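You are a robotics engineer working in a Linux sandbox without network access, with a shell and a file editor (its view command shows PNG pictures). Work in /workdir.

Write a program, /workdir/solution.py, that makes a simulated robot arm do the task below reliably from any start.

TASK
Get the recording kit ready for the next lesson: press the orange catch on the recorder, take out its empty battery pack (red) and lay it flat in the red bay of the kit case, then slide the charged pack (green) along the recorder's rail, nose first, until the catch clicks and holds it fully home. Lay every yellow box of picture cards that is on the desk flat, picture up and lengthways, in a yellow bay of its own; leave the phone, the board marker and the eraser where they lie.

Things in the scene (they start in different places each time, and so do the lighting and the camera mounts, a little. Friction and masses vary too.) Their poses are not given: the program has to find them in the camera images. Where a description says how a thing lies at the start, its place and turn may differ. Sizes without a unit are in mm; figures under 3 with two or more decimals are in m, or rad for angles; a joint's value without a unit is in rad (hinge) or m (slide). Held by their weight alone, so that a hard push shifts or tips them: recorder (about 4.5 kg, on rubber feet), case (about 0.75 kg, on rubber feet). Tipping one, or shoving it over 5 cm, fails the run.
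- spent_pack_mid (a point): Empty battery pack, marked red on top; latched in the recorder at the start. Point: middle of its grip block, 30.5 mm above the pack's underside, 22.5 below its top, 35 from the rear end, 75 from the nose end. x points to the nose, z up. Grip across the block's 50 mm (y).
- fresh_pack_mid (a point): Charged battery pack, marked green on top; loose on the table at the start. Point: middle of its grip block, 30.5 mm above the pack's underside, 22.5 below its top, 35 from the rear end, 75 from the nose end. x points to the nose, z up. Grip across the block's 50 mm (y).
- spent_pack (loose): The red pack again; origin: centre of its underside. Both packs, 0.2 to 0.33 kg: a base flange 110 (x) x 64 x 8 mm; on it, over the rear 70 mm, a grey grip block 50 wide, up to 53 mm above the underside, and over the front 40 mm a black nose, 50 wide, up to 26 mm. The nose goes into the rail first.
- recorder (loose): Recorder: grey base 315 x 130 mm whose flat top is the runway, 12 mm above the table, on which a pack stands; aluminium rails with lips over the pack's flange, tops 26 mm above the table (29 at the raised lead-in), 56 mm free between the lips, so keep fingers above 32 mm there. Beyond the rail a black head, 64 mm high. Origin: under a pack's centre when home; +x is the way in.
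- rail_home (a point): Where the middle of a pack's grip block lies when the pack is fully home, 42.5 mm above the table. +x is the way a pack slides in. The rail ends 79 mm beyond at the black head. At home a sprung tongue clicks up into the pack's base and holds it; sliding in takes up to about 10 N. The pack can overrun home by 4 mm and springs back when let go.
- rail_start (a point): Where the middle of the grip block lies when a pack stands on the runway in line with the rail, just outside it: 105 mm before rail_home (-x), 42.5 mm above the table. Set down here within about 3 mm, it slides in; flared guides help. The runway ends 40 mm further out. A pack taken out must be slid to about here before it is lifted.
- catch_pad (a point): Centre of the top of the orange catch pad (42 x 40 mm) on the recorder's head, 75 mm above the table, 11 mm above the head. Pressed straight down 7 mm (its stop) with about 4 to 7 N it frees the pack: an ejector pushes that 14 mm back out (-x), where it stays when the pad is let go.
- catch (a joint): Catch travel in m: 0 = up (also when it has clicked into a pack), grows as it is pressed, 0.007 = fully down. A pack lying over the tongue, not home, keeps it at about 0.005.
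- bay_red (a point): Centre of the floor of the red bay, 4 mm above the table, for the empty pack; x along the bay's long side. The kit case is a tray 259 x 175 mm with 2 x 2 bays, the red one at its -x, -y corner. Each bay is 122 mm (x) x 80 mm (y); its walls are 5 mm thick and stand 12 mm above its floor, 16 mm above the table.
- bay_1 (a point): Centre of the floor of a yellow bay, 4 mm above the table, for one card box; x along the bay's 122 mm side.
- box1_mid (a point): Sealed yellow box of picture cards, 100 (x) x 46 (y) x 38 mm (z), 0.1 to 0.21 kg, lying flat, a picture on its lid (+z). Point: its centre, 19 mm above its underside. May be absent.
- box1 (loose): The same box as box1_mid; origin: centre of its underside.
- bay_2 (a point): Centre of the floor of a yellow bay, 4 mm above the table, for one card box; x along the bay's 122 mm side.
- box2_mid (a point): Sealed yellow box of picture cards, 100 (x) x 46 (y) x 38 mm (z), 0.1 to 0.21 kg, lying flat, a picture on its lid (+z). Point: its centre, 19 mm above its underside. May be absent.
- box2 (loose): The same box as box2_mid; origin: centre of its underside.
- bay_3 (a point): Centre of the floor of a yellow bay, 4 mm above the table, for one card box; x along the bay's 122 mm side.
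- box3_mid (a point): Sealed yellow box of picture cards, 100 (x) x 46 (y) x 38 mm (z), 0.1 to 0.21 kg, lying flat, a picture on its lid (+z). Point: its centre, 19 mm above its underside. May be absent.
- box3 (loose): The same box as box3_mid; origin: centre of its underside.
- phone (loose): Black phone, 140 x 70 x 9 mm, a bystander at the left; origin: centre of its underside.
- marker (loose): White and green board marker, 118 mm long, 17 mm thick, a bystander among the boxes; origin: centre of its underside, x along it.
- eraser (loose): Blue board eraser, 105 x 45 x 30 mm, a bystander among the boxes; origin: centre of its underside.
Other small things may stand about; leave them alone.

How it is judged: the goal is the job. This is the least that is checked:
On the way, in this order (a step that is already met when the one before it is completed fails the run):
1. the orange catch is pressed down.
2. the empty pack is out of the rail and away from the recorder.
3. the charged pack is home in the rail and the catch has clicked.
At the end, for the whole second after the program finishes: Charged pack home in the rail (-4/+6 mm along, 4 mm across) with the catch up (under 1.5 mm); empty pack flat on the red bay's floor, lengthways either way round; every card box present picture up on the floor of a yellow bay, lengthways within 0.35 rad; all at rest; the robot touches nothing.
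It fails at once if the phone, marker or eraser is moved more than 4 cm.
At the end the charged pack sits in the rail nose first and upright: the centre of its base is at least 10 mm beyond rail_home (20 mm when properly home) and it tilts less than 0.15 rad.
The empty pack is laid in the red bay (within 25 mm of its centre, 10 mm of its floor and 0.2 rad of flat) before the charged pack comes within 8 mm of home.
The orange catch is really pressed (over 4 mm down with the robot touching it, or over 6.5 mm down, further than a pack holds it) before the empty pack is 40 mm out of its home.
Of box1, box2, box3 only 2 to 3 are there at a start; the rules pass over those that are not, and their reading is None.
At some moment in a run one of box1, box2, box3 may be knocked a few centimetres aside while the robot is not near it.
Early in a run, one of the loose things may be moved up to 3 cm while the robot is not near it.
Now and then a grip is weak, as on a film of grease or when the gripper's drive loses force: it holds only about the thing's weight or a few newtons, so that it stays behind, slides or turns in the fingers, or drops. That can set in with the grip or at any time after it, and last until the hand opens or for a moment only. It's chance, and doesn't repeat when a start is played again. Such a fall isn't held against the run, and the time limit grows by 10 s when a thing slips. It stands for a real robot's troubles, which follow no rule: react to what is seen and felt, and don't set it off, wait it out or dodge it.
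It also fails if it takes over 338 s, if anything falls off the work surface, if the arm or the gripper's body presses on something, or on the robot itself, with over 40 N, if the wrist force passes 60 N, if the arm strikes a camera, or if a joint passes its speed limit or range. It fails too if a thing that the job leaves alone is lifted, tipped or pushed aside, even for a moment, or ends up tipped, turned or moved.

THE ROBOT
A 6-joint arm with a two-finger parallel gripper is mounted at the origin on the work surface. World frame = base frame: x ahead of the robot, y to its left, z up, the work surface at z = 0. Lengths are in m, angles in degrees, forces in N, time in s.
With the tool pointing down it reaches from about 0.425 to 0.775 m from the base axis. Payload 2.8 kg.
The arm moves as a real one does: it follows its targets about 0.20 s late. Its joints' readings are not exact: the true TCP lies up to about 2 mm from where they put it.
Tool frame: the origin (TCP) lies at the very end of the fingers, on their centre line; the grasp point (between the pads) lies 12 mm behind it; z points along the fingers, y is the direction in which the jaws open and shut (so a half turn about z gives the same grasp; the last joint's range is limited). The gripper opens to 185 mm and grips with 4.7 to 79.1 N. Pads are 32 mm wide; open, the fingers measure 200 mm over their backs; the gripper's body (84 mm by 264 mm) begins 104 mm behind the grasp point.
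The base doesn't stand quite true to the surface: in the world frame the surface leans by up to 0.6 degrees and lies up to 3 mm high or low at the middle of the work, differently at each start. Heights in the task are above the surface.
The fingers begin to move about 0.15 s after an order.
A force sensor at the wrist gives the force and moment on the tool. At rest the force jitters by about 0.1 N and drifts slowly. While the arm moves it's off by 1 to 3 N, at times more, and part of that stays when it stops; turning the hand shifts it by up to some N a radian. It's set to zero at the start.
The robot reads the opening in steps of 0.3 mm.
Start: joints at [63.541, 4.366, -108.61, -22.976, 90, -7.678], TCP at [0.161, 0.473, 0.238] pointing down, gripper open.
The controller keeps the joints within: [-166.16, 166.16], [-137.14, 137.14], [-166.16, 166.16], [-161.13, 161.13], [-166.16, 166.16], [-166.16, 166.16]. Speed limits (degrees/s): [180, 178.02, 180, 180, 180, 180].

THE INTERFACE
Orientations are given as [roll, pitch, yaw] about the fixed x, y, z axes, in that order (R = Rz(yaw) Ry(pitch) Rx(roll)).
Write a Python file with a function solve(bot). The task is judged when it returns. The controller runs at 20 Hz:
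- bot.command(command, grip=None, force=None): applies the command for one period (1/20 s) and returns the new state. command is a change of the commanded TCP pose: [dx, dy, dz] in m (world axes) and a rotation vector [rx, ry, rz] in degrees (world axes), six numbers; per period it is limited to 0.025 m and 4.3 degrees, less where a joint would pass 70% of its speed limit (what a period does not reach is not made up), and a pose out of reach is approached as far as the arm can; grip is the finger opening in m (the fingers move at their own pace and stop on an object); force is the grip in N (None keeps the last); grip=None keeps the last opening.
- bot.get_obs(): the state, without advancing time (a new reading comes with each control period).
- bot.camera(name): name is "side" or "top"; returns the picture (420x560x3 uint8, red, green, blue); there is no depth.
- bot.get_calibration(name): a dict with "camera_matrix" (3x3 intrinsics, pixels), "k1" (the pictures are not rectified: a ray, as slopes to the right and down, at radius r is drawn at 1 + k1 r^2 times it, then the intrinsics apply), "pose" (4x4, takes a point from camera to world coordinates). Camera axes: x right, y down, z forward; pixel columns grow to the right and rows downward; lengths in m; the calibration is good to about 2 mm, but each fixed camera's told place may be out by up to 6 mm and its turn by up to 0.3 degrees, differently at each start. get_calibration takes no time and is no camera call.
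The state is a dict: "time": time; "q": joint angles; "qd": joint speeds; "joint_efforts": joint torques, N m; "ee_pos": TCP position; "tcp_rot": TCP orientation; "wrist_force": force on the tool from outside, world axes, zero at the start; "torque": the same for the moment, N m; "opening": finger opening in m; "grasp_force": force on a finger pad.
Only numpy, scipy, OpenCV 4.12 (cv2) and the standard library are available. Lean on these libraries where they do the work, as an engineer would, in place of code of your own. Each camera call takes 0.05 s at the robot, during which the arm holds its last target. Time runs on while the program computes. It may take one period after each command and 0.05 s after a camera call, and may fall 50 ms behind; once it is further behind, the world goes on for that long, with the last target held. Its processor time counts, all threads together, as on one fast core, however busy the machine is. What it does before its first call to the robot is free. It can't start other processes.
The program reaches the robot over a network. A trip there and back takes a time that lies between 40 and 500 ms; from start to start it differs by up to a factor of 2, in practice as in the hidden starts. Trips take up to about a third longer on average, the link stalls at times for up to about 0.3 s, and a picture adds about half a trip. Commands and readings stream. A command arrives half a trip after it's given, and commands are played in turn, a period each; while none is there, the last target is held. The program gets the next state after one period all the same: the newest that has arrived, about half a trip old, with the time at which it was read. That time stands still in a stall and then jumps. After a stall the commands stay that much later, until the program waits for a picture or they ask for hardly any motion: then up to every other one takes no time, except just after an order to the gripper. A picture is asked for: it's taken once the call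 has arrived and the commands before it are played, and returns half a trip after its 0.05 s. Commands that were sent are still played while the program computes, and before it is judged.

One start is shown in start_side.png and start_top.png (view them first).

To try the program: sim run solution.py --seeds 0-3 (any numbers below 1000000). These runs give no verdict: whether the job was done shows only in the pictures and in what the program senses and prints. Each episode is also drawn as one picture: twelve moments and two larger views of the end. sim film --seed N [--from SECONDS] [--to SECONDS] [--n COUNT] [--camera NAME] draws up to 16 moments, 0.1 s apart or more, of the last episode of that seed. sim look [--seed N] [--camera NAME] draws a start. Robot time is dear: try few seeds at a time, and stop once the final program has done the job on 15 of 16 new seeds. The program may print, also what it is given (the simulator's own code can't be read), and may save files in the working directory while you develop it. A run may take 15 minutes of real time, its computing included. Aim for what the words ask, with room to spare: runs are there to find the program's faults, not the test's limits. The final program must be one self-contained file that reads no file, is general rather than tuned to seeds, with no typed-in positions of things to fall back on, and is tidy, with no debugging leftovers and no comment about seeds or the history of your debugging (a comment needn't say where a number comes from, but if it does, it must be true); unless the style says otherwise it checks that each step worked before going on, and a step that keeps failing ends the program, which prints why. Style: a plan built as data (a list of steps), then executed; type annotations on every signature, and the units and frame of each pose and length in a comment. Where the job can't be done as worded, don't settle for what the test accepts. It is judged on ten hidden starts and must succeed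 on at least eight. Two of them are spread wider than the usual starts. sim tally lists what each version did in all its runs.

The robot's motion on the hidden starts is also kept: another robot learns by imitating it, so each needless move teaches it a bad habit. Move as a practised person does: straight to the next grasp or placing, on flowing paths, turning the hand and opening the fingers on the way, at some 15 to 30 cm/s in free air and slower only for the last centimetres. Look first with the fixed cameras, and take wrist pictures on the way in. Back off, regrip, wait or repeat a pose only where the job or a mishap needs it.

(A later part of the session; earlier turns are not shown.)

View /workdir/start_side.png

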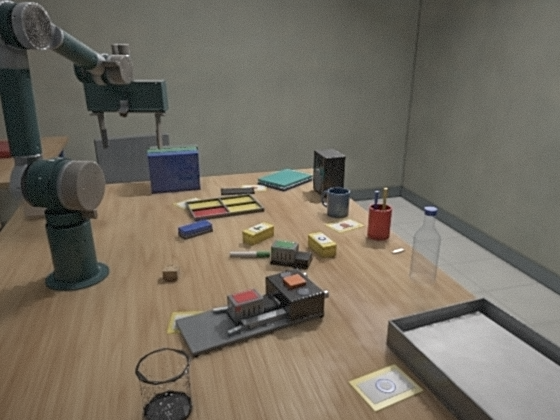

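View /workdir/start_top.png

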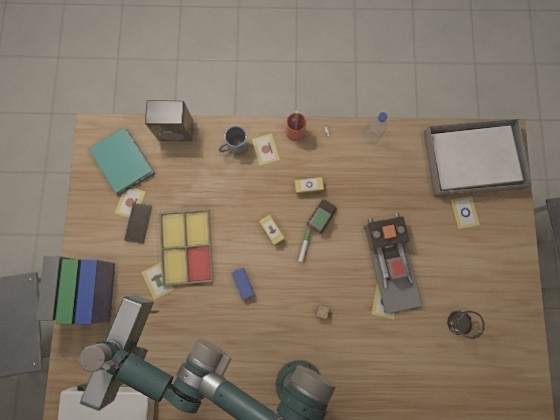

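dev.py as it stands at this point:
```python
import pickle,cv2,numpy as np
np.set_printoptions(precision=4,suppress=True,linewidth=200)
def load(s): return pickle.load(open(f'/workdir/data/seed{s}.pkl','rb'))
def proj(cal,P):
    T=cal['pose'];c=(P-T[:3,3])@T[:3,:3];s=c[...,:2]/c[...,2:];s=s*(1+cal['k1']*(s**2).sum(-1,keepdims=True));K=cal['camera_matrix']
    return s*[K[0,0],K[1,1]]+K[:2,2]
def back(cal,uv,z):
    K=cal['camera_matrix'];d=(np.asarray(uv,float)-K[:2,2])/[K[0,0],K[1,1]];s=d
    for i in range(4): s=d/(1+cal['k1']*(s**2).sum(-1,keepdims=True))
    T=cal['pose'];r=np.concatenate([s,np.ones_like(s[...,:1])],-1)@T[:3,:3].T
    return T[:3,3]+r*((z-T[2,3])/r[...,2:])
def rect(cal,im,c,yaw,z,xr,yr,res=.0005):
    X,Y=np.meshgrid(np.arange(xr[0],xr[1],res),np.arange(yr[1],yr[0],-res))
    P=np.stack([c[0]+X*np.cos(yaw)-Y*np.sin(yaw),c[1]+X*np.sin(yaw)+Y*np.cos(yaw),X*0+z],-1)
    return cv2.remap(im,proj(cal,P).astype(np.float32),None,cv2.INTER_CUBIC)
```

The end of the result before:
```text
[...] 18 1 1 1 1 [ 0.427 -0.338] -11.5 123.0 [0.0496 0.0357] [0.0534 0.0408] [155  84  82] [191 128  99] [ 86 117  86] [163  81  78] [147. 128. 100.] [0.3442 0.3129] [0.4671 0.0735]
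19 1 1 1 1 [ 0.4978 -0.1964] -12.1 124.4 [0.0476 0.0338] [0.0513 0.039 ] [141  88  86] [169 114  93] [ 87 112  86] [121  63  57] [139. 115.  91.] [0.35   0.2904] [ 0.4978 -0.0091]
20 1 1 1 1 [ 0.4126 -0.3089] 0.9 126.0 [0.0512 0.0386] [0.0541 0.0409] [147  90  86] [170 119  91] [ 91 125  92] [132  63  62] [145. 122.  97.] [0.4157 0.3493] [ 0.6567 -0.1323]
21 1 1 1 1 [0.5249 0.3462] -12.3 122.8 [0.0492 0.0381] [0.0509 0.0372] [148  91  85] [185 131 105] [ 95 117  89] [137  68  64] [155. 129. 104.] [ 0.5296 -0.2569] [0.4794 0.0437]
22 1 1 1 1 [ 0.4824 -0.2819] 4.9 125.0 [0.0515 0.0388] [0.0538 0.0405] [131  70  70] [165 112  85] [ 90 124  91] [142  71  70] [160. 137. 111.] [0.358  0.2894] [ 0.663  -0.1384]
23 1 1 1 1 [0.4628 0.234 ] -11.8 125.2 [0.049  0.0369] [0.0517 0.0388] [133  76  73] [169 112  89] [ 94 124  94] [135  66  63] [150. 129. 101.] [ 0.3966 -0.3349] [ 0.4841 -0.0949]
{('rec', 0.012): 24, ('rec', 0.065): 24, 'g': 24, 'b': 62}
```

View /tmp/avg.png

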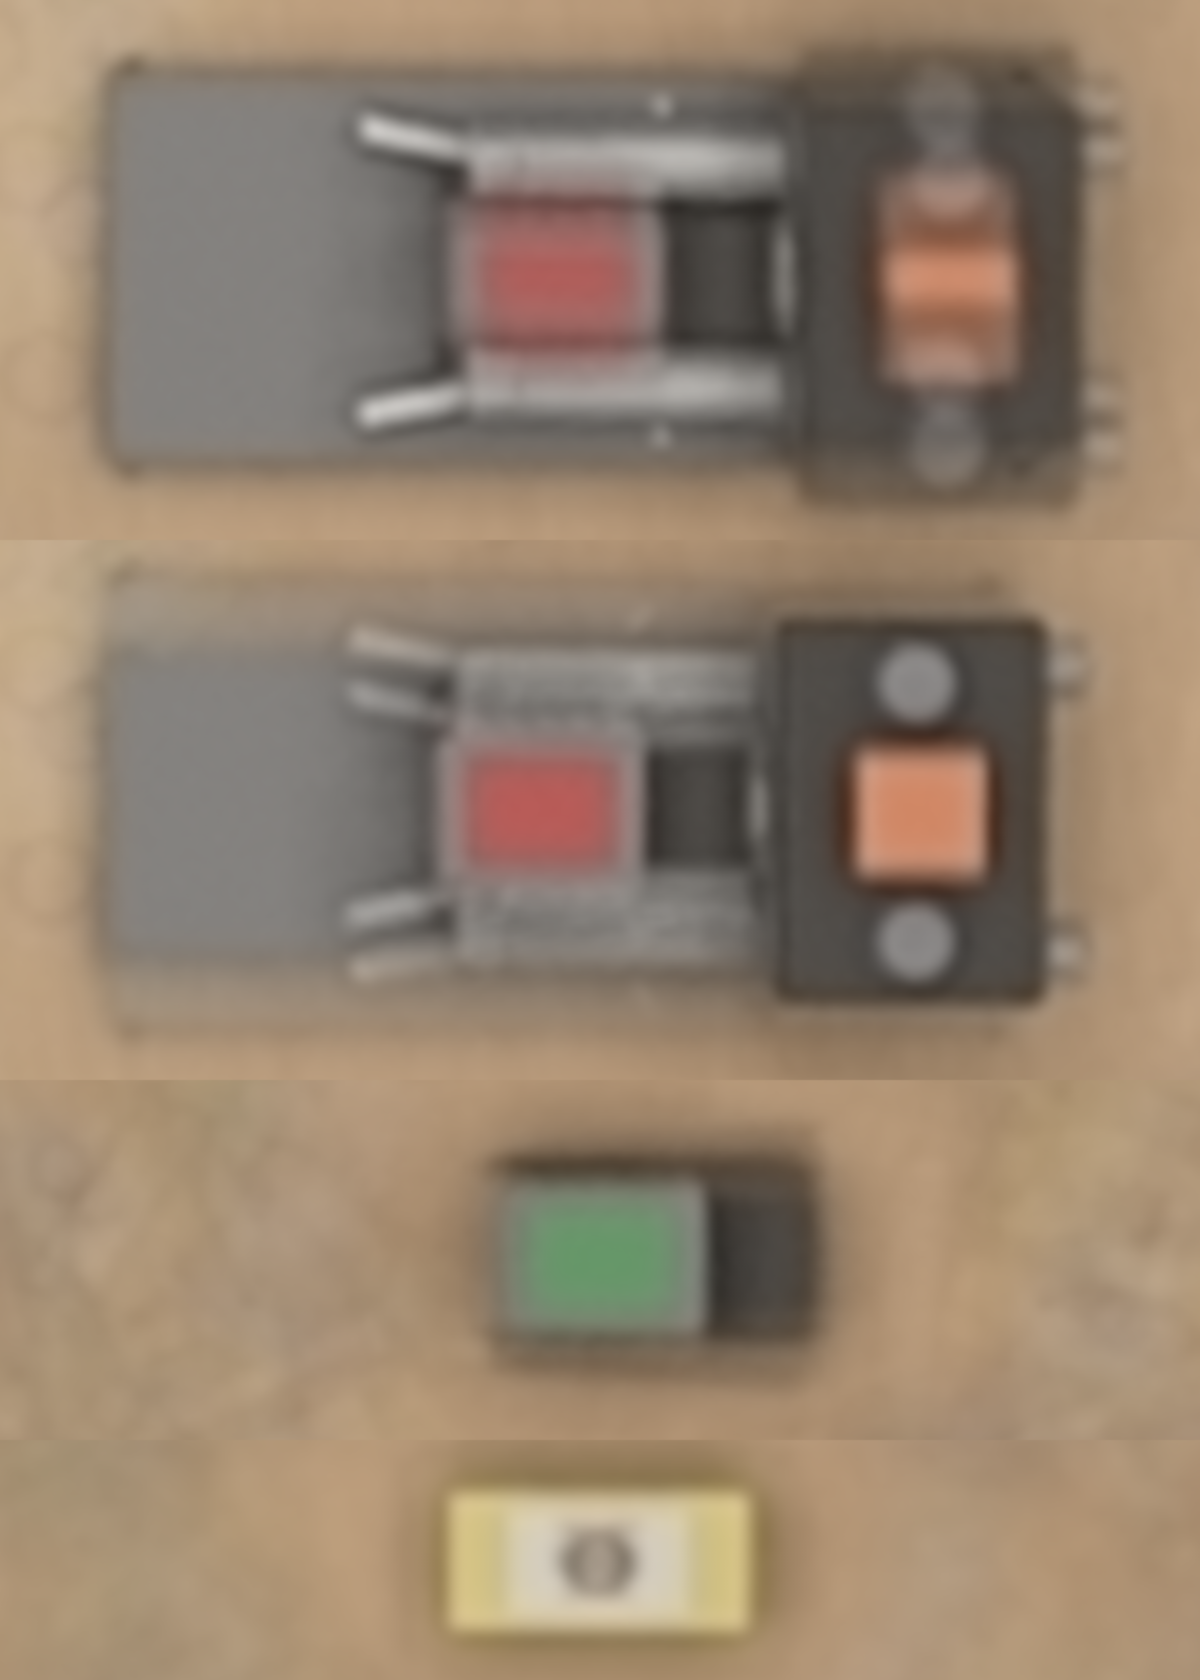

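```bash
cd /workdir; (cat dev.py; sed -n '3,10p' /tmp/a.py; cat <<'E'
from scipy.spatial.transform import Rotation as Ro
def solve(bot):
    cal=bot.get_calibration('top');D={'cal_top':cal,'cal_side':bot.get_calibration('side'),'log':[],'pics':[]}
    o=bot.get_obs();S={'p':o['ee_pos'].copy(),'R':Ro.from_euler('xyz',o['tcp_rot'],degrees=True),'tag':''}
    def cmd(p,R=None,g=None,f=None):
        R=S['R'] if R is None else R
        o=bot.command(np.r_[p-S['p'],(R*S['R'].inv()).as_rotvec(degrees=True)],g,f);S['p']=np.array(p);S['R']=R
        D['log'].append((S['tag'],S['p'],o));return o
    def move(p,yaw=None,T=1,g=None):
        p0,R0=S['p'],S['R'];rv=np.zeros(3) if yaw is None else (Ro.from_euler('xyz',[np.pi,0,yaw])*R0.inv()).as_rotvec();n=int(T*20)
        for i in range(1,n+1):
            s=.5-.5*np.cos(np.pi*i/n);cmd(p0+(p-p0)*s,Ro.from_rotvec(rv*s)*R0,g)
    def hold(n,g=None,f=None):
        for i in range(n): o=cmd(S['p'],None,g,f)
        return o
    def pic(): hold(10);D['pics'].append((bot.camera('top'),bot.camera('side'),bot.get_obs()))
    try:
        pic();im=D['pics'][0][0]
        H,Sa,V=cv2.cvtColor(im.astype(np.float32)/255,cv2.COLOR_RGB2HSV).transpose(2,0,1)
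        r=blobs(((H>345)|(H<12))&(Sa>.28)&(V>.35),cal,.065,90,250)[0][0]
        c=[b for b in blobs((H>10)&(H<26)&(Sa>.36)&(V>.45),cal,.075,80,200) if np.linalg.norm(b[0]-r)<.15][0][0]
        ex=np.r_[c-r,0]/np.linalg.norm(c-r);yaw=np.arctan2(ex[1],ex[0]);ey=np.cross([0,0,1],ex);ez=np.array([0,0,1.]);D['F']=np.array([ex,ey,ez]);D['r']=np.r_[r,0]
        S['tag']='go';move(np.r_[c,.13],yaw,2.5,0);move(np.r_[c,.085],T=.7);pic()
        S['tag']='press';f0=bot.get_obs()['wrist_force']
        for i in range(80):
            o=cmd(S['p']-ez*.0003)
            if o['wrist_force'][2]-f0[2]>13:break
        hold(10);S['tag']='up';move(np.r_[c,.1],T=.6);move(np.r_[r,.1]-.014*ex,T=1,g=.085);pic()
        S['tag']='down';move(np.r_[r,.038]-.014*ex,T=1.2);pic()
        S['tag']='close';f0=bot.get_obs()['wrist_force'];hold(25,.03,15)
        S['tag']='centre'
        for i in range(30): cmd(S['p']+ey*np.clip((bot.get_obs()['wrist_force']-f0)@ey*1e-5,-.0003,.0003))
        S['tag']='firm';hold(10,.03,40)
        S['tag']='slide'
        for i in range(60): cmd(S['p']-ex*.0016+ey*np.clip((bot.get_obs()['wrist_force']-f0)@ey*1e-5,-.0003,.0003))
        pic();S['tag']='touch';f0=bot.get_obs()['wrist_force']
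        for i in range(12): cmd(S['p']-ez*.0001)
        hold(10);S['tag']='lift';move(S['p']+ez*.08,T=1.2);pic()
    finally: pickle.dump(D,open('/workdir/data/probe.pkl','wb'))
E
) > probe.py; sim run probe.py --seeds 1; cat > /tmp/p.py <<'E'
import sys;sys.path.insert(0,'/workdir')
from dev import *
D=pickle.load(open('data/probe.pkl','rb'));F=D['F'];np.set_printoptions(precision=1,floatmode='fixed')
for i,(t,p,o) in enumerate(D['log']):
    if i%3==0 or t=='close':print(i,t,'%.2f'%o['time'],F@(p-D['r'])*1e3,F@(o['ee_pos']-D['r'])*1e3,'F',F@o['wrist_force'],'T',F@o['torque']*100,'%.1f %.1f'%(o['opening']*1e3,o['grasp_force']),o['tcp_rot'])
P=D['pics']
cv2.imwrite('/tmp/p.png',np.vstack([np.hstack([cv2.resize(p[0][100:340,220:480],None,fx=2,fy=2,interpolation=2) for p in (P[1],P[3],P[5])]),np.hstack([cv2.resize(p[1][90:330,160:420],None,fx=2,fy=2,interpolation=2) for p in (P[1],P[3],P[5])])])[...,::-1])
E
python3 /tmp/p.py
```

View /tmp/p.png

```text
seed 1: ran (28.47 s)
  peaks (forces smoothed over 0.04 s; joint_speed as a share of its limit): {'wrist_N': 27.87, 'joint_speed': 0.36}
seed 1 drawn, picture: /workdir/pics/film_25_1.png
1 run
0  0.00 [-199.3  746.9  237.7] [-199.3  746.9  237.7] F [0.0 0.0 0.0] T [1.0 0.4 0.3] 184.7 0.0 [-180.0    0.1   71.2]
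3  0.06 [-199.3  746.9  237.7] [-199.3  746.9  237.7] F [ 0.1 -0.0  0.1] T [-0.7  0.3 -0.0] 184.7 0.0 [-180.0    0.1   71.2]
6  0.23 [-199.3  746.9  237.7] [-199.3  746.9  237.7] F [ 0.0 -0.1  0.0] T [ 0.3 -1.2  0.3] 184.7 0.0 [-180.0    0.1   71.2]
9  0.38 [-199.3  746.9  237.7] [-199.3  746.9  237.7] F [ 0.1  0.1 -0.1] T [-0.3 -0.5 -0.0] 184.7 0.0 [-180.0    0.1   71.2]
12 go 1.40 [-196.4  740.3  236.8] [-199.3  746.9  237.7] F [-0.1 -0.0  0.1] T [-0.1 -0.5 -0.5] 184.7 0.0 [-180.0    0.1   71.2]
15 go 1.60 [-188.0  720.7  233.9] [-199.3  746.9  237.7] F [-0.1 -0.0 -0.0] T [ 1.7 -0.2  0.1] 184.7 0.0 [-180.0    0.1   71.2]
18 go 1.73 [-174.1  688.8  229.3] [-199.2  746.9  238.3] F [-0.7  0.4 -0.3] T [3.4 4.0 1.3] 183.1 0.0 [-180.0    0.0   71.2]
21 go 1.89 [-155.5  645.7  223.1] [-195.6  738.9  237.7] F [-0.5  0.9  0.7] T [ 7.6  2.5 -0.7] 156.6 0.0 [-180.0   -0.0   70.6]
24 go 2.03 [-132.7  593.0  215.5] [-187.5  720.7  234.8] F [-0.4  1.2  0.1] T [7.0 4.0 0.6] 130.1 0.0 [-180.0    0.0   69.2]
27 go 2.17 [-106.5  532.5  206.8] [-174.6  692.1  230.8] F [ 0.9  1.6 -0.1] T [6.3 2.7 0.4] 103.6 0.0 [-180.0   -0.0   67.0]
30 go 2.30 [-77.8 466.3 197.2] [-159.6  658.8  226.2] F [0.4 0.8 0.3] T [6.4 3.6 1.0] 79.9 0.0 [180.0  -0.0  64.4]
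33 go 2.49 [-47.8 396.9 187.2] [-130.9  594.6  217.1] F [-0.3  0.9  0.0] T [4.5 2.5 0.9] 44.0 0.0 [180.0  -0.1  59.5]
36 go 2.62 [-17.4 326.7 177.1] [-109.1  545.8  210.1] F [-0.3  0.4  1.7] T [4.1 0.8 0.1] 20.3 0.0 [180.0  -0.1  55.7]
39 go 2.79 [ 12.3 258.1 167.2] [-75.8 471.0 201.1] F [-1.7 -0.1  1.9] T [1.2 2.9 1.0] 0.9 0.0 [179.8  -0.4  49.8]
42 go 2.95 [ 40.3 193.5 157.9] [-48.7 404.1 190.5] F [-3.3 -0.2  0.2] T [ 1.3  2.9 -0.9] 0.3 0.0 [179.9  -0.2  44.5]
45 go 3.05 [ 65.4 135.4 149.5] [-32.2 361.4 182.5] F [-2.8 -1.2 -1.3] T [-0.1  4.6 -1.1] 0.3 0.0 [-180.0    0.0   41.1]
48 go 3.24 [ 87.0  85.7 142.4] [  4.8 276.7 170.9] F [-2.0  0.5 -1.3] T [-2.1  0.1 -0.7] 0.3 0.0 [-180.0    0.1   34.4]
51 go 3.40 [104.1  46.2 136.7] [ 33.8 208.8 161.2] F [-2.3 -1.0 -0.4] T [-4.1  0.9  1.0] 0.3 0.0 [-179.9    0.1   29.1]
54 go 3.54 [116.1  18.3 132.6] [ 59.0 152.4 154.6] F [-4.0 -0.4 -0.8] T [-6.6 -1.7 -0.8] 0.3 0.0 [179.9  -0.2  24.9]
57 go 3.69 [122.8   2.9 130.4] [ 80.5 101.1 147.1] F [-3.6 -0.7 -0.9] T [-7.6 -1.3 -0.4] 0.3 0.0 [179.9  -0.2  21.2]
60 go 3.85 [124.1  -0.0 129.4] [ 98.7  57.6 140.7] F [-2.4 -0.1 -0.9] T [-8.7 -2.1 -0.8] 0.3 0.0 [179.9  -0.2  17.9]
63 go 3.99 [124.1  -0.0 121.5] [110.5  29.5 136.6] F [-3.7 -0.1 -0.3] T [-10.1  -1.4  -1.2] 0.3 0.0 [179.8  -0.2  15.7]
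66 go 4.12 [124.1  -0.0 107.5] [116.9  13.8 134.2] F [-2.7 -0.7  0.3] T [-8.2 -1.3 -1.0] 0.3 0.0 [179.8  -0.2  14.6]
69 go 4.29 [124.1  -0.0  93.5] [121.0   5.7 131.9] F [-3.0  0.1  0.8] T [-4.5 -2.1 -1.8] 0.3 0.0 [179.9  -0.2  13.9]
72 go 4.45 [124.1  -0.0  85.6] [122.5   4.5 125.1] F [-3.7  0.4  0.3] T [-0.4  3.0 -0.7] 0.3 0.0 [179.9  -0.1  13.8]
75 go 4.58 [124.1  -0.0  85.0] [124.3   3.3 115.3] F [-3.1 -0.1  1.0] T [-1.5 -0.5 -1.1] 0.3 0.0 [179.8  -0.3  13.8]
78 go 4.72 [124.1  -0.0  85.0] [123.0   4.4 100.1] F [-3.3  0.2 -0.0] T [-1.5  0.9 -0.2] 0.3 0.0 [180.0  -0.1  13.7]
81 go 4.88 [124.1  -0.0  85.0] [122.5   4.5  89.9] F [-3.2  0.3 -0.3] T [-2.7  2.0 -0.4] 0.3 0.0 [-180.0   -0.0   13.7]
84 press 5.89 [124.1  -0.0  84.7] [122.7   4.2  86.3] F [-3.6  0.4  0.1] T [-2.5  1.6 -1.0] 0.3 0.0 [180.0  -0.1  13.7]
87 press 6.05 [124.1  -0.0  83.8] [122.7   4.1  86.3] F [-3.4  0.5  0.1] T [-1.5  0.9 -0.8] 0.3 0.0 [180.0  -0.1  13.7]
90 press 6.19 [124.1  -0.0  82.9] [122.8   4.2  86.3] F [-3.4  0.3  0.1] T [-0.5  1.7 -0.7] 0.3 0.0 [180.0  -0.1  13.7]
93 press 6.34 [124.1  -0.0  82.0] [122.8   4.2  86.0] F [-3.7  0.5  0.1] T [-1.8  0.8 -2.2] 0.3 0.0 [180.0  -0.1  13.7]
96 press 6.46 [124.1  -0.0  81.1] [122.8   4.1  85.4] F [-3.6  0.5  0.1] T [-1.7  2.3 -1.5] 0.3 0.0 [180.0  -0.1  13.7]
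99 press 6.63 [124.1  -0.0  80.2] [122.7   4.2  84.4] F [-3.3  0.4  0.1] T [-0.9  2.6 -0.4] 0.3 0.0 [-180.0   -0.1   13.7]
102 press 6.78 [124.1  -0.0  79.3] [122.7   4.1  83.6] F [-3.4  0.4  0.1] T [-1.5  1.6 -0.4] 0.3 0.0 [180.0  -0.1  13.7]
105 press 6.94 [124.1  -0.0  78.4] [122.7   4.2  82.5] F [-3.3  0.6  0.1] T [-1.7  0.7 -0.9] 0.3 0.0 [-180.0   -0.1   13.7]
108 press 7.10 [124.1  -0.0  77.5] [122.7   4.2  81.7] F [-3.4  0.3  0.1] T [-0.4  1.6 -0.9] 0.3 0.0 [-180.0   -0.1   13.7]
111 press 7.24 [124.1  -0.0  76.6] [122.8   4.2  80.9] F [-3.4  0.3 -0.1] T [-1.9  1.3 -0.4] 0.3 0.0 [-180.0   -0.1   13.7]
114 press 7.38 [124.1  -0.0  75.7] [122.7   4.2  80.0] F [-3.6  0.3  0.2] T [-0.5  0.7 -1.9] 0.3 0.0 [-180.0   -0.1   13.7]
117 press 7.52 [124.1  -0.0  74.8] [122.7   4.2  79.3] F [-3.7  0.4  0.2] T [-0.8  1.2 -1.2] 0.3 0.0 [-180.0   -0.1   13.7]
120 press 7.66 [124.1  -0.0  73.9] [122.7   4.2  78.4] F [-3.7  0.3  0.2] T [-2.0 -0.1 -1.0] 0.3 0.0 [-180.0   -0.1   13.7]
123 press 7.85 [124.1  -0.0  73.0] [122.7   4.2  77.2] F [-3.5  0.5  0.2] T [-0.9  0.8 -0.8] 0.3 0.0 [-180.0   -0.1   13.7]
126 press 7.97 [124.1  -0.0  72.1] [122.7   4.1  76.6] F [-3.2  0.2  0.2] T [-1.3  1.6 -1.2] 0.3 0.0 [180.0  -0.1  13.7]
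129 press 8.13 [124.1  -0.0  71.2] [122.7   4.2  75.5] F [-3.3  0.4  0.2] T [-2.5  1.1 -1.6] 0.3 0.0 [-180.0   -0.1   13.7]
132 press 8.29 [124.1  -0.0  70.3] [122.8   4.1  74.8] F [-4.7  1.4  3.3] T [17.5 32.8 -3.1] 0.3 1.6 [180.0  -0.1  13.7]
135 press 8.43 [124.1  -0.0  69.4] [123.0   3.9  74.4] F [-4.5  1.0  3.3] T [14.9 31.7 -3.2] 0.3 1.6 [180.0  -0.2  13.7]
138 press 8.60 [124.1  -0.0  68.5] [123.0   4.0  73.2] F [-3.7  0.9  3.2] T [ 3.4  9.3 -1.4] 0.3 1.6 [180.0  -0.2  13.7]
141 press 8.73 [124.1  -0.0  67.6] [123.0   4.0  72.3] F [-3.1  0.3  3.3] T [-3.2 -1.7 -0.7] 0.3 1.7 [180.0  -0.2  13.7]
144 press 8.88 [124.1  -0.0  66.7] [123.0   4.0  71.4] F [-3.0  0.2  3.8] T [-7.7 -8.6 -0.4] 0.3 1.8 [180.0  -0.2  13.7]
147 press 9.03 [124.1  -0.0  65.8] [122.9   4.0  70.5] F [-2.5 -0.2  3.8] T [-13.4 -14.5  -0.2] 0.3 1.9 [180.0  -0.2  13.7]
150 press 9.19 [124.1  -0.0  64.9] [122.9   4.0  69.4] F [-2.0 -0.4  3.6] T [-16.3 -26.8   0.5] 0.3 1.4 [180.0  -0.1  13.7]
153 press 9.33 [124.1  -0.0  64.0] [122.8   4.1  68.4] F [-2.1 -0.3  3.6] T [-23.2 -26.7   0.8] 0.3 1.7 [180.0  -0.1  13.7]
156 press 9.49 [124.1  -0.0  63.1] [122.9   4.1  67.6] F [-4.1  1.1  7.1] T [11.5 24.6 -1.4] 0.3 3.6 [180.0  -0.1  13.7]
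159 press 9.63 [124.1  -0.0  62.2] [123.0   4.0  67.4] F [-7.7  4.2 12.8] T [ 85.4 126.3  -6.9] 0.3 6.3 [180.0  -0.2  13.7]
162 press 9.78 [124.1  -0.0  61.9] [123.4   3.7  67.3] F [-9.0  4.7 16.3] T [ 98.5 156.2  -6.7] 0.3 7.9 [179.9  -0.3  13.7]
165 press 9.94 [124.1  -0.0  61.9] [123.8   3.4  67.2] F [-10.3   5.7  20.2] T [117.3 188.2  -8.2] 0.3 10.1 [179.8  -0.3  13.7]
168 press 10.09 [124.1  -0.0  61.9] [124.2   3.1  67.0] F [-11.0   6.6  23.4] T [140.2 209.9  -7.6] 0.3 11.9 [179.8  -0.4  13.7]
171 up 10.24 [124.1  -0.0  62.5] [124.4   2.9  67.0] F [-11.9   6.9  24.7] T [152.0 237.2  -8.1] 0.3 12.2 [179.8  -0.5  13.7]
174 up 10.38 [124.1  -0.0  71.4] [124.4   2.9  67.0] F [-12.6   7.5  25.3] T [162.0 255.0 -10.2] 0.3 12.6 [179.7  -0.5  13.7]
177 up 10.53 [124.1  -0.0  85.9] [124.5   2.9  67.0] F [-11.8   6.8  24.7] T [149.0 236.8 -10.3] 0.3 12.2 [179.7  -0.5  13.7]
180 up 10.69 [124.1  -0.0  97.4] [124.5   2.9  67.0] F [-11.8   6.9  24.8] T [149.0 235.1 -10.1] 0.3 12.3 [179.7  -0.5  13.7]
183 up 10.84 [123.2   0.0 100.0] [121.4   5.0  67.8] F [-2.6  0.1  2.6] T [-21.4 -23.9   1.2] 0.3 1.8 [-179.9    0.1   13.7]
186 up 10.93 [110.9   0.0 100.0] [119.5   6.3  71.4] F [-3.1  0.2 -0.2] T [-5.3 -3.1 -1.5] 0.3 0.3 [-179.7    0.4   13.7]
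189 up 11.14 [ 86.4   0.0 100.0] [122.2   4.4  93.7] F [-3.2  0.3  0.6] T [-2.7  0.5 -1.4] 0.3 0.0 [-180.0   -0.0   13.7]
192 up 11.30 [ 55.0  -0.0 100.0] [122.5   4.0 101.3] F [-2.3  0.6  1.2] T [-2.5 -9.4 -0.3] 6.9 0.0 [179.9  -0.3  13.7]
195 up 11.44 [ 23.7  -0.0 100.0] [111.7   4.8 101.6] F [-2.9 -0.1 -0.4] T [-0.5 -5.2 -0.7] 31.5 0.0 [180.0  -0.1  13.7]
198 up 11.58 [ -0.8  -0.0 100.0] [ 91.3   4.7 101.4] F [-3.1  0.6  0.1] T [-2.4 -3.2 -0.7] 58.0 0.0 [-180.0   -0.0   13.7]
201 up 11.69 [-13.2   0.0 100.0] [ 71.1   4.4 101.6] F [-3.5  0.5 -0.6] T [-1.4 -1.0 -1.2] 78.3 0.0 [-180.0   -0.0   13.7]
204 up 11.88 [-14.0   0.0 100.0] [ 33.8   4.2 101.8] F [-4.2  0.7  0.7] T [-1.3  4.3 -1.9] 84.9 0.0 [-180.0   -0.0   13.7]
207 up 11.99 [-14.0   0.0 100.0] [ 12.8   4.2 101.8] F [-3.6 -0.5 -0.1] T [-1.8  7.7 -0.9] 84.9 0.0 [-180.0   -0.0   13.6]
210 up 12.18 [-14.0   0.0 100.0] [ -8.7   4.4 101.8] F [-4.2  0.5  0.3] T [-1.5  8.4 -1.2] 84.9 0.0 [-180.0   -0.0   13.6]
213 down 13.25 [-14.0   0.0  99.7] [-15.4   4.1 101.3] F [-3.4  0.4  0.2] T [-1.7  1.5 -1.6] 84.9 0.0 [180.0  -0.1  13.7]
216 down 13.41 [-14.0   0.0  95.8] [-15.4   4.1 101.3] F [-3.4  0.4  0.1] T [-1.6  1.1 -1.0] 84.9 0.0 [180.0  -0.1  13.7]
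219 down 13.55 [-14.0   0.0  87.9] [-15.4   4.1 101.3] F [-3.3  0.4  0.1] T [-1.0  1.9 -1.1] 84.9 0.0 [180.0  -0.1  13.7]
222 down 13.71 [-14.0   0.0  77.0] [-14.9   3.7 101.8] F [-3.5  0.5  0.2] T [-1.3  3.3 -1.9] 84.9 0.0 [179.8  -0.3  13.7]
225 down 13.86 [-14.0   0.0  65.0] [-14.6   3.5  98.1] F [-3.2  0.5 -0.0] T [-0.9  2.3 -0.4] 84.9 0.0 [179.8  -0.3  13.7]
228 down 14.01 [-14.0   0.0  53.5] [-15.0   3.9  88.6] F [-3.3 -0.0  0.1] T [-1.6  2.1 -1.1] 84.9 0.0 [179.9  -0.2  13.7]
231 down 14.13 [-14.0   0.0  44.4] [-15.3   4.1  79.1] F [-3.4  0.3  0.1] T [-2.3  1.6 -1.4] 84.9 0.0 [180.0  -0.1  13.7]
234 down 14.24 [-14.0   0.0  39.1] [-15.4   4.1  70.5] F [-3.5  0.3  0.7] T [-1.8  2.5 -1.2] 84.9 0.0 [180.0  -0.1  13.7]
237 down 14.39 [-14.0   0.0  38.0] [-15.5   4.2  58.8] F [-3.5  0.3  0.3] T [-1.0  0.7 -1.7] 84.9 0.0 [-180.0   -0.1   13.7]
240 down 14.60 [-14.0   0.0  38.0] [-15.5   4.3  46.3] F [-3.1  0.5 -0.4] T [-2.4  1.0 -1.8] 84.9 0.0 [-180.0   -0.1   13.7]
243 down 14.76 [-14.0   0.0  38.0] [-15.5   4.3  41.1] F [-3.2  0.5 -0.3] T [-1.2  1.9 -1.6] 84.9 0.0 [-180.0   -0.1   13.7]
246 down 14.92 [-14.0   0.0  38.0] [-15.3   4.1  39.9] F [-3.4  0.6  0.0] T [-1.5  0.9 -1.4] 84.9 0.0 [180.0  -0.1  13.7]
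247 close 15.82 [-14.0   0.0  38.0] [-15.4   4.1  39.3] F [-3.4  0.4 -0.0] T [-1.8  0.2 -1.1] 84.9 0.0 [180.0  -0.1  13.7]
248 close 15.86 [-14.0   0.0  38.0] [-15.4   4.1  39.3] F [-3.5  0.4  0.0] T [-2.8  2.0 -0.5] 84.9 0.0 [180.0  -0.1  13.7]
249 close 15.91 [-14.0   0.0  38.0] [-15.4   4.1  39.3] F [-3.4  0.5  0.0] T [-1.8  1.8 -1.7] 84.9 0.0 [180.0  -0.1  13.7]
250 close 15.99 [-14.0   0.0  38.0] [-15.4   4.1  39.3] F [-3.4  0.2  0.0] T [-1.1  1.2 -0.5] 84.9 0.0 [180.0  -0.1  13.7]
251 close 16.02 [-14.0   0.0  38.0] [-15.4   4.1  39.3] F [-3.5  0.4  0.1] T [-1.1  2.0 -0.8] 84.9 0.0 [180.0  -0.1  13.7]
252 close 16.07 [-14.0   0.0  38.0] [-15.3   4.2  39.3] F [-3.4  0.4 -0.0] T [-1.6  0.2 -0.7] 84.9 0.0 [180.0  -0.1  13.7]
253 close 16.12 [-14.0   0.0  38.0] [-15.4   4.1  39.3] F [-3.5  0.4 -0.0] T [-1.3  1.9 -0.3] 84.9 0.0 [180.0  -0.1  13.7]
254 close 16.15 [-14.0   0.0  38.0] [-15.4   4.1  39.3] F [-3.3  0.4  0.1] T [-0.6  1.8 -1.5] 84.9 0.0 [180.0  -0.1  13.7]
255 close 16.20 [-14.0   0.0  38.0] [-15.4   4.1  39.4] F [-4.9 -1.3  0.4] T [-31.8  22.0  -4.8] 83.0 0.4 [180.0  -0.1  13.7]
256 close 16.27 [-14.0   0.0  38.0] [-15.7   1.6  40.3] F [  2.3 -20.7  -8.9] T [-461.1 -128.7    0.1] 72.1 9.2 [179.6  -0.1  13.6]
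257 close 16.31 [-14.0   0.0  38.0] [-16.2   1.1  40.3] F [ -2.9 -17.1  -5.3] T [-406.0   -3.2  -17.4] 66.5 8.2 [179.6  -0.1  13.5]
258 close 16.35 [-14.0   0.0  38.0] [-16.6   0.5  40.2] F [ -3.6 -17.4  -3.9] T [-413.4    5.6  -20.3] 58.7 8.3 [179.6  -0.1  13.5]
259 close 16.40 [-14.0   0.0  38.0] [-16.8   0.4  40.2] F [-5.4 -2.4  2.1] T [-54.5  54.5   1.4] 51.2 14.6 [179.6  -0.1  13.5]
260 close 16.48 [-14.0   0.0  38.0] [-16.7   0.6  40.2] F [-6.2 -4.9  2.1] T [-123.0   70.4    2.2] 51.2 14.6 [179.6  -0.1  13.5]
261 close 16.52 [-14.0   0.0  38.0] [-16.7   0.6  40.2] F [-6.2 -4.9  2.1] T [-124.4   72.1   -0.4] 51.2 14.6 [179.6  -0.1  13.5]
262 close 16.57 [-14.0   0.0  38.0] [-16.7   0.6  40.2] F [-6.2 -4.8  2.2] T [-123.5   71.6    0.4] 51.2 14.6 [179.6  -0.1  13.5]
263 close 16.64 [-14.0   0.0  38.0] [-16.7   0.6  40.2] F [-5.9 -4.8  2.2] T [-124.0   73.1    1.1] 51.2 14.6 [179.6  -0.1  13.5]
264 close 16.68 [-14.0   0.0  38.0] [-16.7   0.6  40.2] F [-6.2 -4.8  2.1] T [-124.5   72.0    1.3] 51.2 14.6 [179.6  -0.1  13.5]
265 close 16.72 [-14.0   0.0  38.0] [-16.7   0.6  40.2] F [-6.0 -4.7  2.2] T [-124.7   72.2    0.8] 51.2 14.6 [179.6  -0.1  13.5]
266 close 16.79 [-14.0   0.0  38.0] [-16.7   0.7  40.1] F [-6.2 -4.7  2.2] T [-124.2   72.3    0.5] 51.2 14.6 [179.6  -0.1  13.5]
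267 close 16.84 [-14.0   0.0  38.0] [-16.7   0.6  40.2] F [-6.1 -4.9  2.1] T [-124.7   72.7    0.7] 51.2 14.6 [179.6  -0.1  13.5]
268 close 16.89 [-14.0   0.0  38.0] [-16.7   0.6  40.2] F [-6.0 -4.8  2.2] T [-123.8   72.0    1.2] 51.2 14.6 [179.6  -0.1  13.5]
269 close 16.94 [-14.0   0.0  38.0] [-16.7   0.6  40.2] F [-6.1 -4.8  2.3] T [-123.9   72.3    0.3] 51.2 14.6 [179.6  -0.1  13.5]
270 close 16.96 [-14.0   0.0  38.0] [-16.7   0.6  40.2] F [-6.0 -4.9  2.1] T [-124.3   72.0    0.1] 51.2 14.6 [179.6  -0.1  13.5]
271 close 16.97 [-14.0   0.0  38.0] [-16.7   0.6  40.2] F [-6.1 -4.9  2.2] T [-124.3   71.9    1.0] 51.2 14.6 [179.6  -0.1  13.5]
273 centre 17.13 [-14.0  -0.1  38.0] [-16.7   0.6  40.2] F [-6.2 -4.8  2.2] T [-123.7   72.1    1.0] 51.2 14.6 [179.6  -0.1  13.5]
276 centre 17.29 [-14.0  -0.3  38.0] [-16.7   0.6  40.2] F [-6.1 -4.9  2.1] T [-123.3   72.3    0.2] 51.2 14.6 [179.6  -0.1  13.5]
279 centre 17.40 [-14.0  -0.4  38.0] [-16.7   0.6  40.2] F [-6.1 -4.8  2.3] T [-124.3   71.3    1.4] 51.2 14.6 [179.6  -0.1  13.5]
282 centre 17.57 [-14.0  -0.6  38.0] [-16.7   0.6  40.2] F [-6.2 -4.8  2.2] T [-125.1   71.9    0.1] 51.2 14.6 [179.6  -0.1  13.5]
285 centre 17.73 [-14.0  -0.7  38.0] [-16.7   0.6  40.2] F [-6.1 -4.7  2.2] T [-124.9   72.0   -1.7] 51.2 14.6 [179.6  -0.1  13.5]
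288 centre 17.88 [-14.0  -0.9  38.0] [-16.7   0.6  40.2] F [-6.0 -4.9  2.2] T [-124.9   72.1   -1.9] 51.2 14.6 [179.6  -0.1  13.5]
291 centre 18.03 [-14.0  -1.0  38.0] [-16.7   0.6  40.2] F [-6.1 -5.0  2.2] T [-125.7   72.1   -2.4] 51.2 14.6 [179.6  -0.1  13.5]
294 centre 18.18 [-14.0  -1.2  38.0] [-16.7   0.6  40.2] F [-6.0 -4.9  2.1] T [-127.3   70.6   -4.8] 51.2 14.6 [179.6  -0.1  13.5]
297 centre 18.33 [-14.0  -1.4  38.0] [-16.7   0.6  40.2] F [-5.9 -5.0  1.9] T [-126.8   69.2   -5.1] 51.2 14.6 [179.6  -0.1  13.5]
300 centre 18.43 [-14.0  -1.5  38.0] [-16.7   0.6  40.2] F [-5.9 -5.1  1.8] T [-129.2   67.7   -8.5] 51.2 14.6 [179.6  -0.1  13.5]
303 firm 18.61 [-14.0  -1.6  38.0] [-16.7   0.6  40.2] F [-5.8 -5.0  1.8] T [-129.1   67.2   -8.0] 51.2 14.6 [179.6  -0.1  13.5]
306 firm 18.79 [-14.0  -1.6  38.0] [-16.7   0.6  40.1] F [-6.3 -5.5  4.8] T [-135.9   78.3   -7.0] 51.2 14.6 [179.6  -0.1  13.6]
309 firm 18.93 [-14.0  -1.6  38.0] [-16.7   0.6  40.1] F [-5.5 -6.7  4.5] T [-164.7   68.7   -0.1] 50.5 38.9 [179.6  -0.1  13.6]
312 slide 19.05 [-15.6  -1.6  38.0] [-16.7   0.6  40.1] F [-5.3 -6.6  4.4] T [-165.2   68.3    1.2] 50.5 38.9 [179.6  -0.1  13.6]
315 slide 19.23 [-20.4  -1.8  38.0] [-16.7   0.6  40.1] F [-5.4 -6.8  4.3] T [-164.0   67.9    0.4] 50.5 38.9 [179.6  -0.1  13.6]
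318 slide 19.35 [-25.2  -2.1  38.0] [-16.7   0.6  40.1] F [-5.4 -6.6  4.4] T [-164.3   67.3    0.2] 50.5 38.9 [179.6  -0.1  13.6]
321 slide 19.53 [-30.0  -2.2  38.0] [-16.9   0.5  40.1] F [ 1.6 -7.0  5.7] T [-145.6  -92.4   -9.1] 50.9 38.9 [179.7  -0.2  13.6]
324 slide 19.68 [-34.8  -2.4  38.0] [-18.8   0.5  39.9] F [ 3.9 -5.1 10.6] T [ -72.5 -144.3  -17.7] 50.9 38.9 [179.8  -0.4  13.7]
327 slide 19.79 [-39.6  -2.6  38.0] [-21.9   0.6  40.0] F [ 4.6 -4.7 11.0] T [ -51.6 -140.8  -16.1] 50.5 38.9 [179.8  -0.4  13.7]
330 slide 19.99 [-44.4  -2.7  38.0] [-28.1   0.7  40.0] F [ 2.5 -1.9 14.2] T [ 15.0 -99.4 -12.2] 50.5 38.8 [179.9  -0.4  13.7]
333 slide 20.11 [-49.2  -2.7  38.0] [-31.7   0.8  40.0] F [ 2.5 -0.7 14.7] T [ 38.4 -97.2 -10.4] 50.5 38.8 [179.9  -0.4  13.7]
336 slide 20.29 [-54.0  -2.8  38.0] [-37.5   0.7  40.0] F [ 2.6 -0.3 15.2] T [ 42.7 -95.6 -11.8] 50.5 38.8 [179.9  -0.4  13.8]
339 slide 20.44 [-58.8  -2.8  38.0] [-42.1   0.6  40.1] F [ 3.0 -0.3 15.3] T [ 43.2 -96.6 -12.0] 50.5 38.8 [179.9  -0.4  13.7]
342 slide 20.57 [-63.6  -2.8  38.0] [-45.8   0.5  40.1] F [ 2.6 -0.7 15.7] T [ 42.8 -98.5 -12.4] 50.5 38.8 [179.9  -0.4  13.8]
345 slide 20.73 [-68.4  -2.9  38.0] [-51.0   0.4  40.2] F [ 2.8 -0.6 16.1] T [  43.3 -100.1  -12.7] 50.5 38.8 [179.9  -0.5  13.8]
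348 slide 20.85 [-73.2  -2.9  38.0] [-54.7   0.3  40.2] F [ 2.7 -0.7 16.0] T [  43.7 -102.1  -11.8] 50.5 38.8 [179.8  -0.5  13.8]
351 slide 21.02 [-78.0  -2.9  38.0] [-60.0   0.2  40.3] F [ 3.0 -0.7 16.6] T [  44.7 -103.4  -12.9] 50.5 38.8 [179.8  -0.5  13.8]
354 slide 21.18 [-82.8  -2.9  38.0] [-65.3   0.2  40.3] F [ 3.0 -0.6 16.2] T [  45.6 -105.3  -12.0] 50.5 38.8 [179.8  -0.5  13.8]
357 slide 21.33 [-87.6  -3.0  38.0] [-70.1   0.1  40.3] F [ 3.2 -0.5 16.9] T [  46.3 -106.5  -12.4] 50.5 38.8 [179.8  -0.5  13.8]
360 slide 21.49 [-92.4  -3.0  38.0] [-75.1  -0.1  40.4] F [ 3.0 -0.8 16.9] T [  43.8 -106.5  -11.8] 50.5 38.8 [179.8  -0.5  13.8]
363 slide 21.62 [-97.2  -3.0  38.0] [-79.2   0.1  40.4] F [ 3.2 -0.6 17.3] T [  56.0 -113.6   -9.2] 50.5 38.8 [179.8  -0.5  13.8]
366 slide 21.78 [-102.0   -3.1   38.0] [-84.1   0.1  40.5] F [ 3.8  0.2 18.2] T [  70.6 -118.5   -4.3] 50.5 38.7 [179.8  -0.5  13.8]
369 slide 21.92 [-106.8   -3.1   38.0] [-88.3   0.1  40.5] F [ 2.8  0.7 19.5] T [  80.9 -112.2   -0.0] 50.5 38.8 [179.8  -0.5  13.8]
372 slide 22.02 [-110.0   -3.1   38.0] [-91.8  -0.1  40.6] F [ 2.1 -0.4 18.9] T [ 40.0 -95.8 -12.9] 50.5 38.9 [179.8  -0.5  13.8]
375 slide 22.23 [-110.0   -3.1   38.0] [-98.5  -0.4  40.7] F [ 2.6 -0.7 19.3] T [ 34.3 -99.1 -14.1] 50.5 38.9 [179.8  -0.6  13.8]
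378 slide 22.38 [-110.0   -3.1   38.0] [-103.3   -0.5   40.7] F [ 2.2 -0.8 19.6] T [ 34.9 -99.4 -13.7] 50.5 38.9 [179.8  -0.6  13.7]
381 slide 22.52 [-110.0   -3.1   38.0] [-106.5   -0.5   40.8] F [ 2.0 -0.9 20.0] T [ 33.6 -99.3 -14.1] 50.5 38.9 [179.8  -0.6  13.7]
384 touch 23.51 [-110.0   -3.1   37.7] [-107.8   -0.5   40.8] F [ 2.8 -0.6 19.7] T [  30.7 -110.2  -14.5] 50.5 38.9 [179.8  -0.6  13.7]
387 touch 23.64 [-110.0   -3.1   37.4] [-107.8   -0.5   40.8] F [ 2.7 -0.7 19.7] T [  31.3 -111.2  -15.6] 50.5 38.9 [179.8  -0.6  13.7]
390 touch 23.81 [-110.0   -3.1   37.1] [-107.8   -0.5   40.8] F [ 2.8 -0.6 19.7] T [  31.1 -111.6  -14.0] 50.5 38.9 [179.8  -0.6  13.7]
393 touch 23.94 [-110.0   -3.1   36.8] [-107.8   -0.5   40.8] F [ 2.6 -0.3 18.7] T [  39.1 -103.1  -13.3] 50.5 38.9 [179.8  -0.6  13.7]
396 touch 24.12 [-110.0   -3.1   36.8] [-107.9   -0.5   40.9] F [ 2.3 -0.5 17.2] T [  30.9 -102.1  -14.4] 50.5 38.9 [179.7  -0.6  13.7]
399 touch 24.26 [-110.0   -3.1   36.8] [-107.9   -0.5   40.9] F [ 2.0 -0.3 16.2] T [ 29.5 -98.0 -13.1] 50.5 38.9 [179.7  -0.6  13.7]
402 touch 24.36 [-110.0   -3.1   36.8] [-107.9   -0.5   40.9] F [ 1.4 -0.5 15.7] T [ 25.6 -81.9 -11.7] 50.5 38.9 [179.7  -0.6  13.7]
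405 lift 24.55 [-110.0   -3.1   38.2] [-107.9   -0.4   40.9] F [ 1.4 -0.4 15.1] T [ 24.0 -80.9 -11.6] 50.5 38.9 [179.7  -0.6  13.7]
408 lift 24.64 [-110.0   -3.1   45.1] [-107.9   -0.5   41.0] F [ 1.3 -0.5 15.0] T [ 24.4 -80.5 -11.3] 50.5 38.9 [179.7  -0.6  13.7]
411 lift 24.86 [-110.0   -3.1   56.8] [-107.9   -0.5   40.9] F [ 1.3 -0.6 15.2] T [ 22.5 -81.3 -11.1] 50.5 38.9 [179.7  -0.6  13.7]
414 lift 25.00 [-110.0   -3.1   71.6] [-108.8    0.2   40.9] F [-0.9 -1.7  6.8] T [-21.3 -29.3  -2.9] 50.5 38.9 [179.8  -0.5  13.7]
417 lift 25.14 [-110.0   -3.1   87.2] [-112.1    3.4   43.0] F [-2.9  0.1 -2.7] T [-3.4  5.3 -0.7] 50.5 39.0 [-179.6    0.0   13.7]
420 lift 25.31 [-110.0   -3.1  101.2] [-113.3    4.2   54.0] F [-3.3 -0.0 -2.6] T [-2.8  5.7 -0.5] 50.5 39.0 [-179.6    0.1   13.7]
423 lift 25.42 [-110.0   -3.1  111.4] [-112.9    3.6   64.3] F [-3.5  0.6 -2.3] T [-3.4  5.5 -0.3] 50.5 39.0 [-179.7    0.1   13.7]
426 lift 25.62 [-110.0   -3.1  116.5] [-112.7    3.4   84.2] F [-3.2  0.4 -2.7] T [-2.0  6.1 -1.6] 50.5 39.0 [-179.7    0.0   13.7]
429 lift 25.75 [-110.0   -3.1  116.8] [-112.5    3.2   96.8] F [-3.4  0.5 -2.8] T [-2.2  7.0 -1.0] 50.5 39.0 [-179.8   -0.0   13.7]
432 lift 25.89 [-110.0   -3.1  116.8] [-112.3    2.9  106.7] F [-3.0  0.8 -2.8] T [ 2.5  4.0 -1.2] 50.5 39.0 [-179.8   -0.0   13.7]
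435 lift 26.07 [-110.0   -3.1  116.8] [-111.6    1.7  115.1] F [-2.9  0.1 -2.0] T [-3.8  5.8 -1.2] 50.5 39.0 [-180.0   -0.1   13.7]
```

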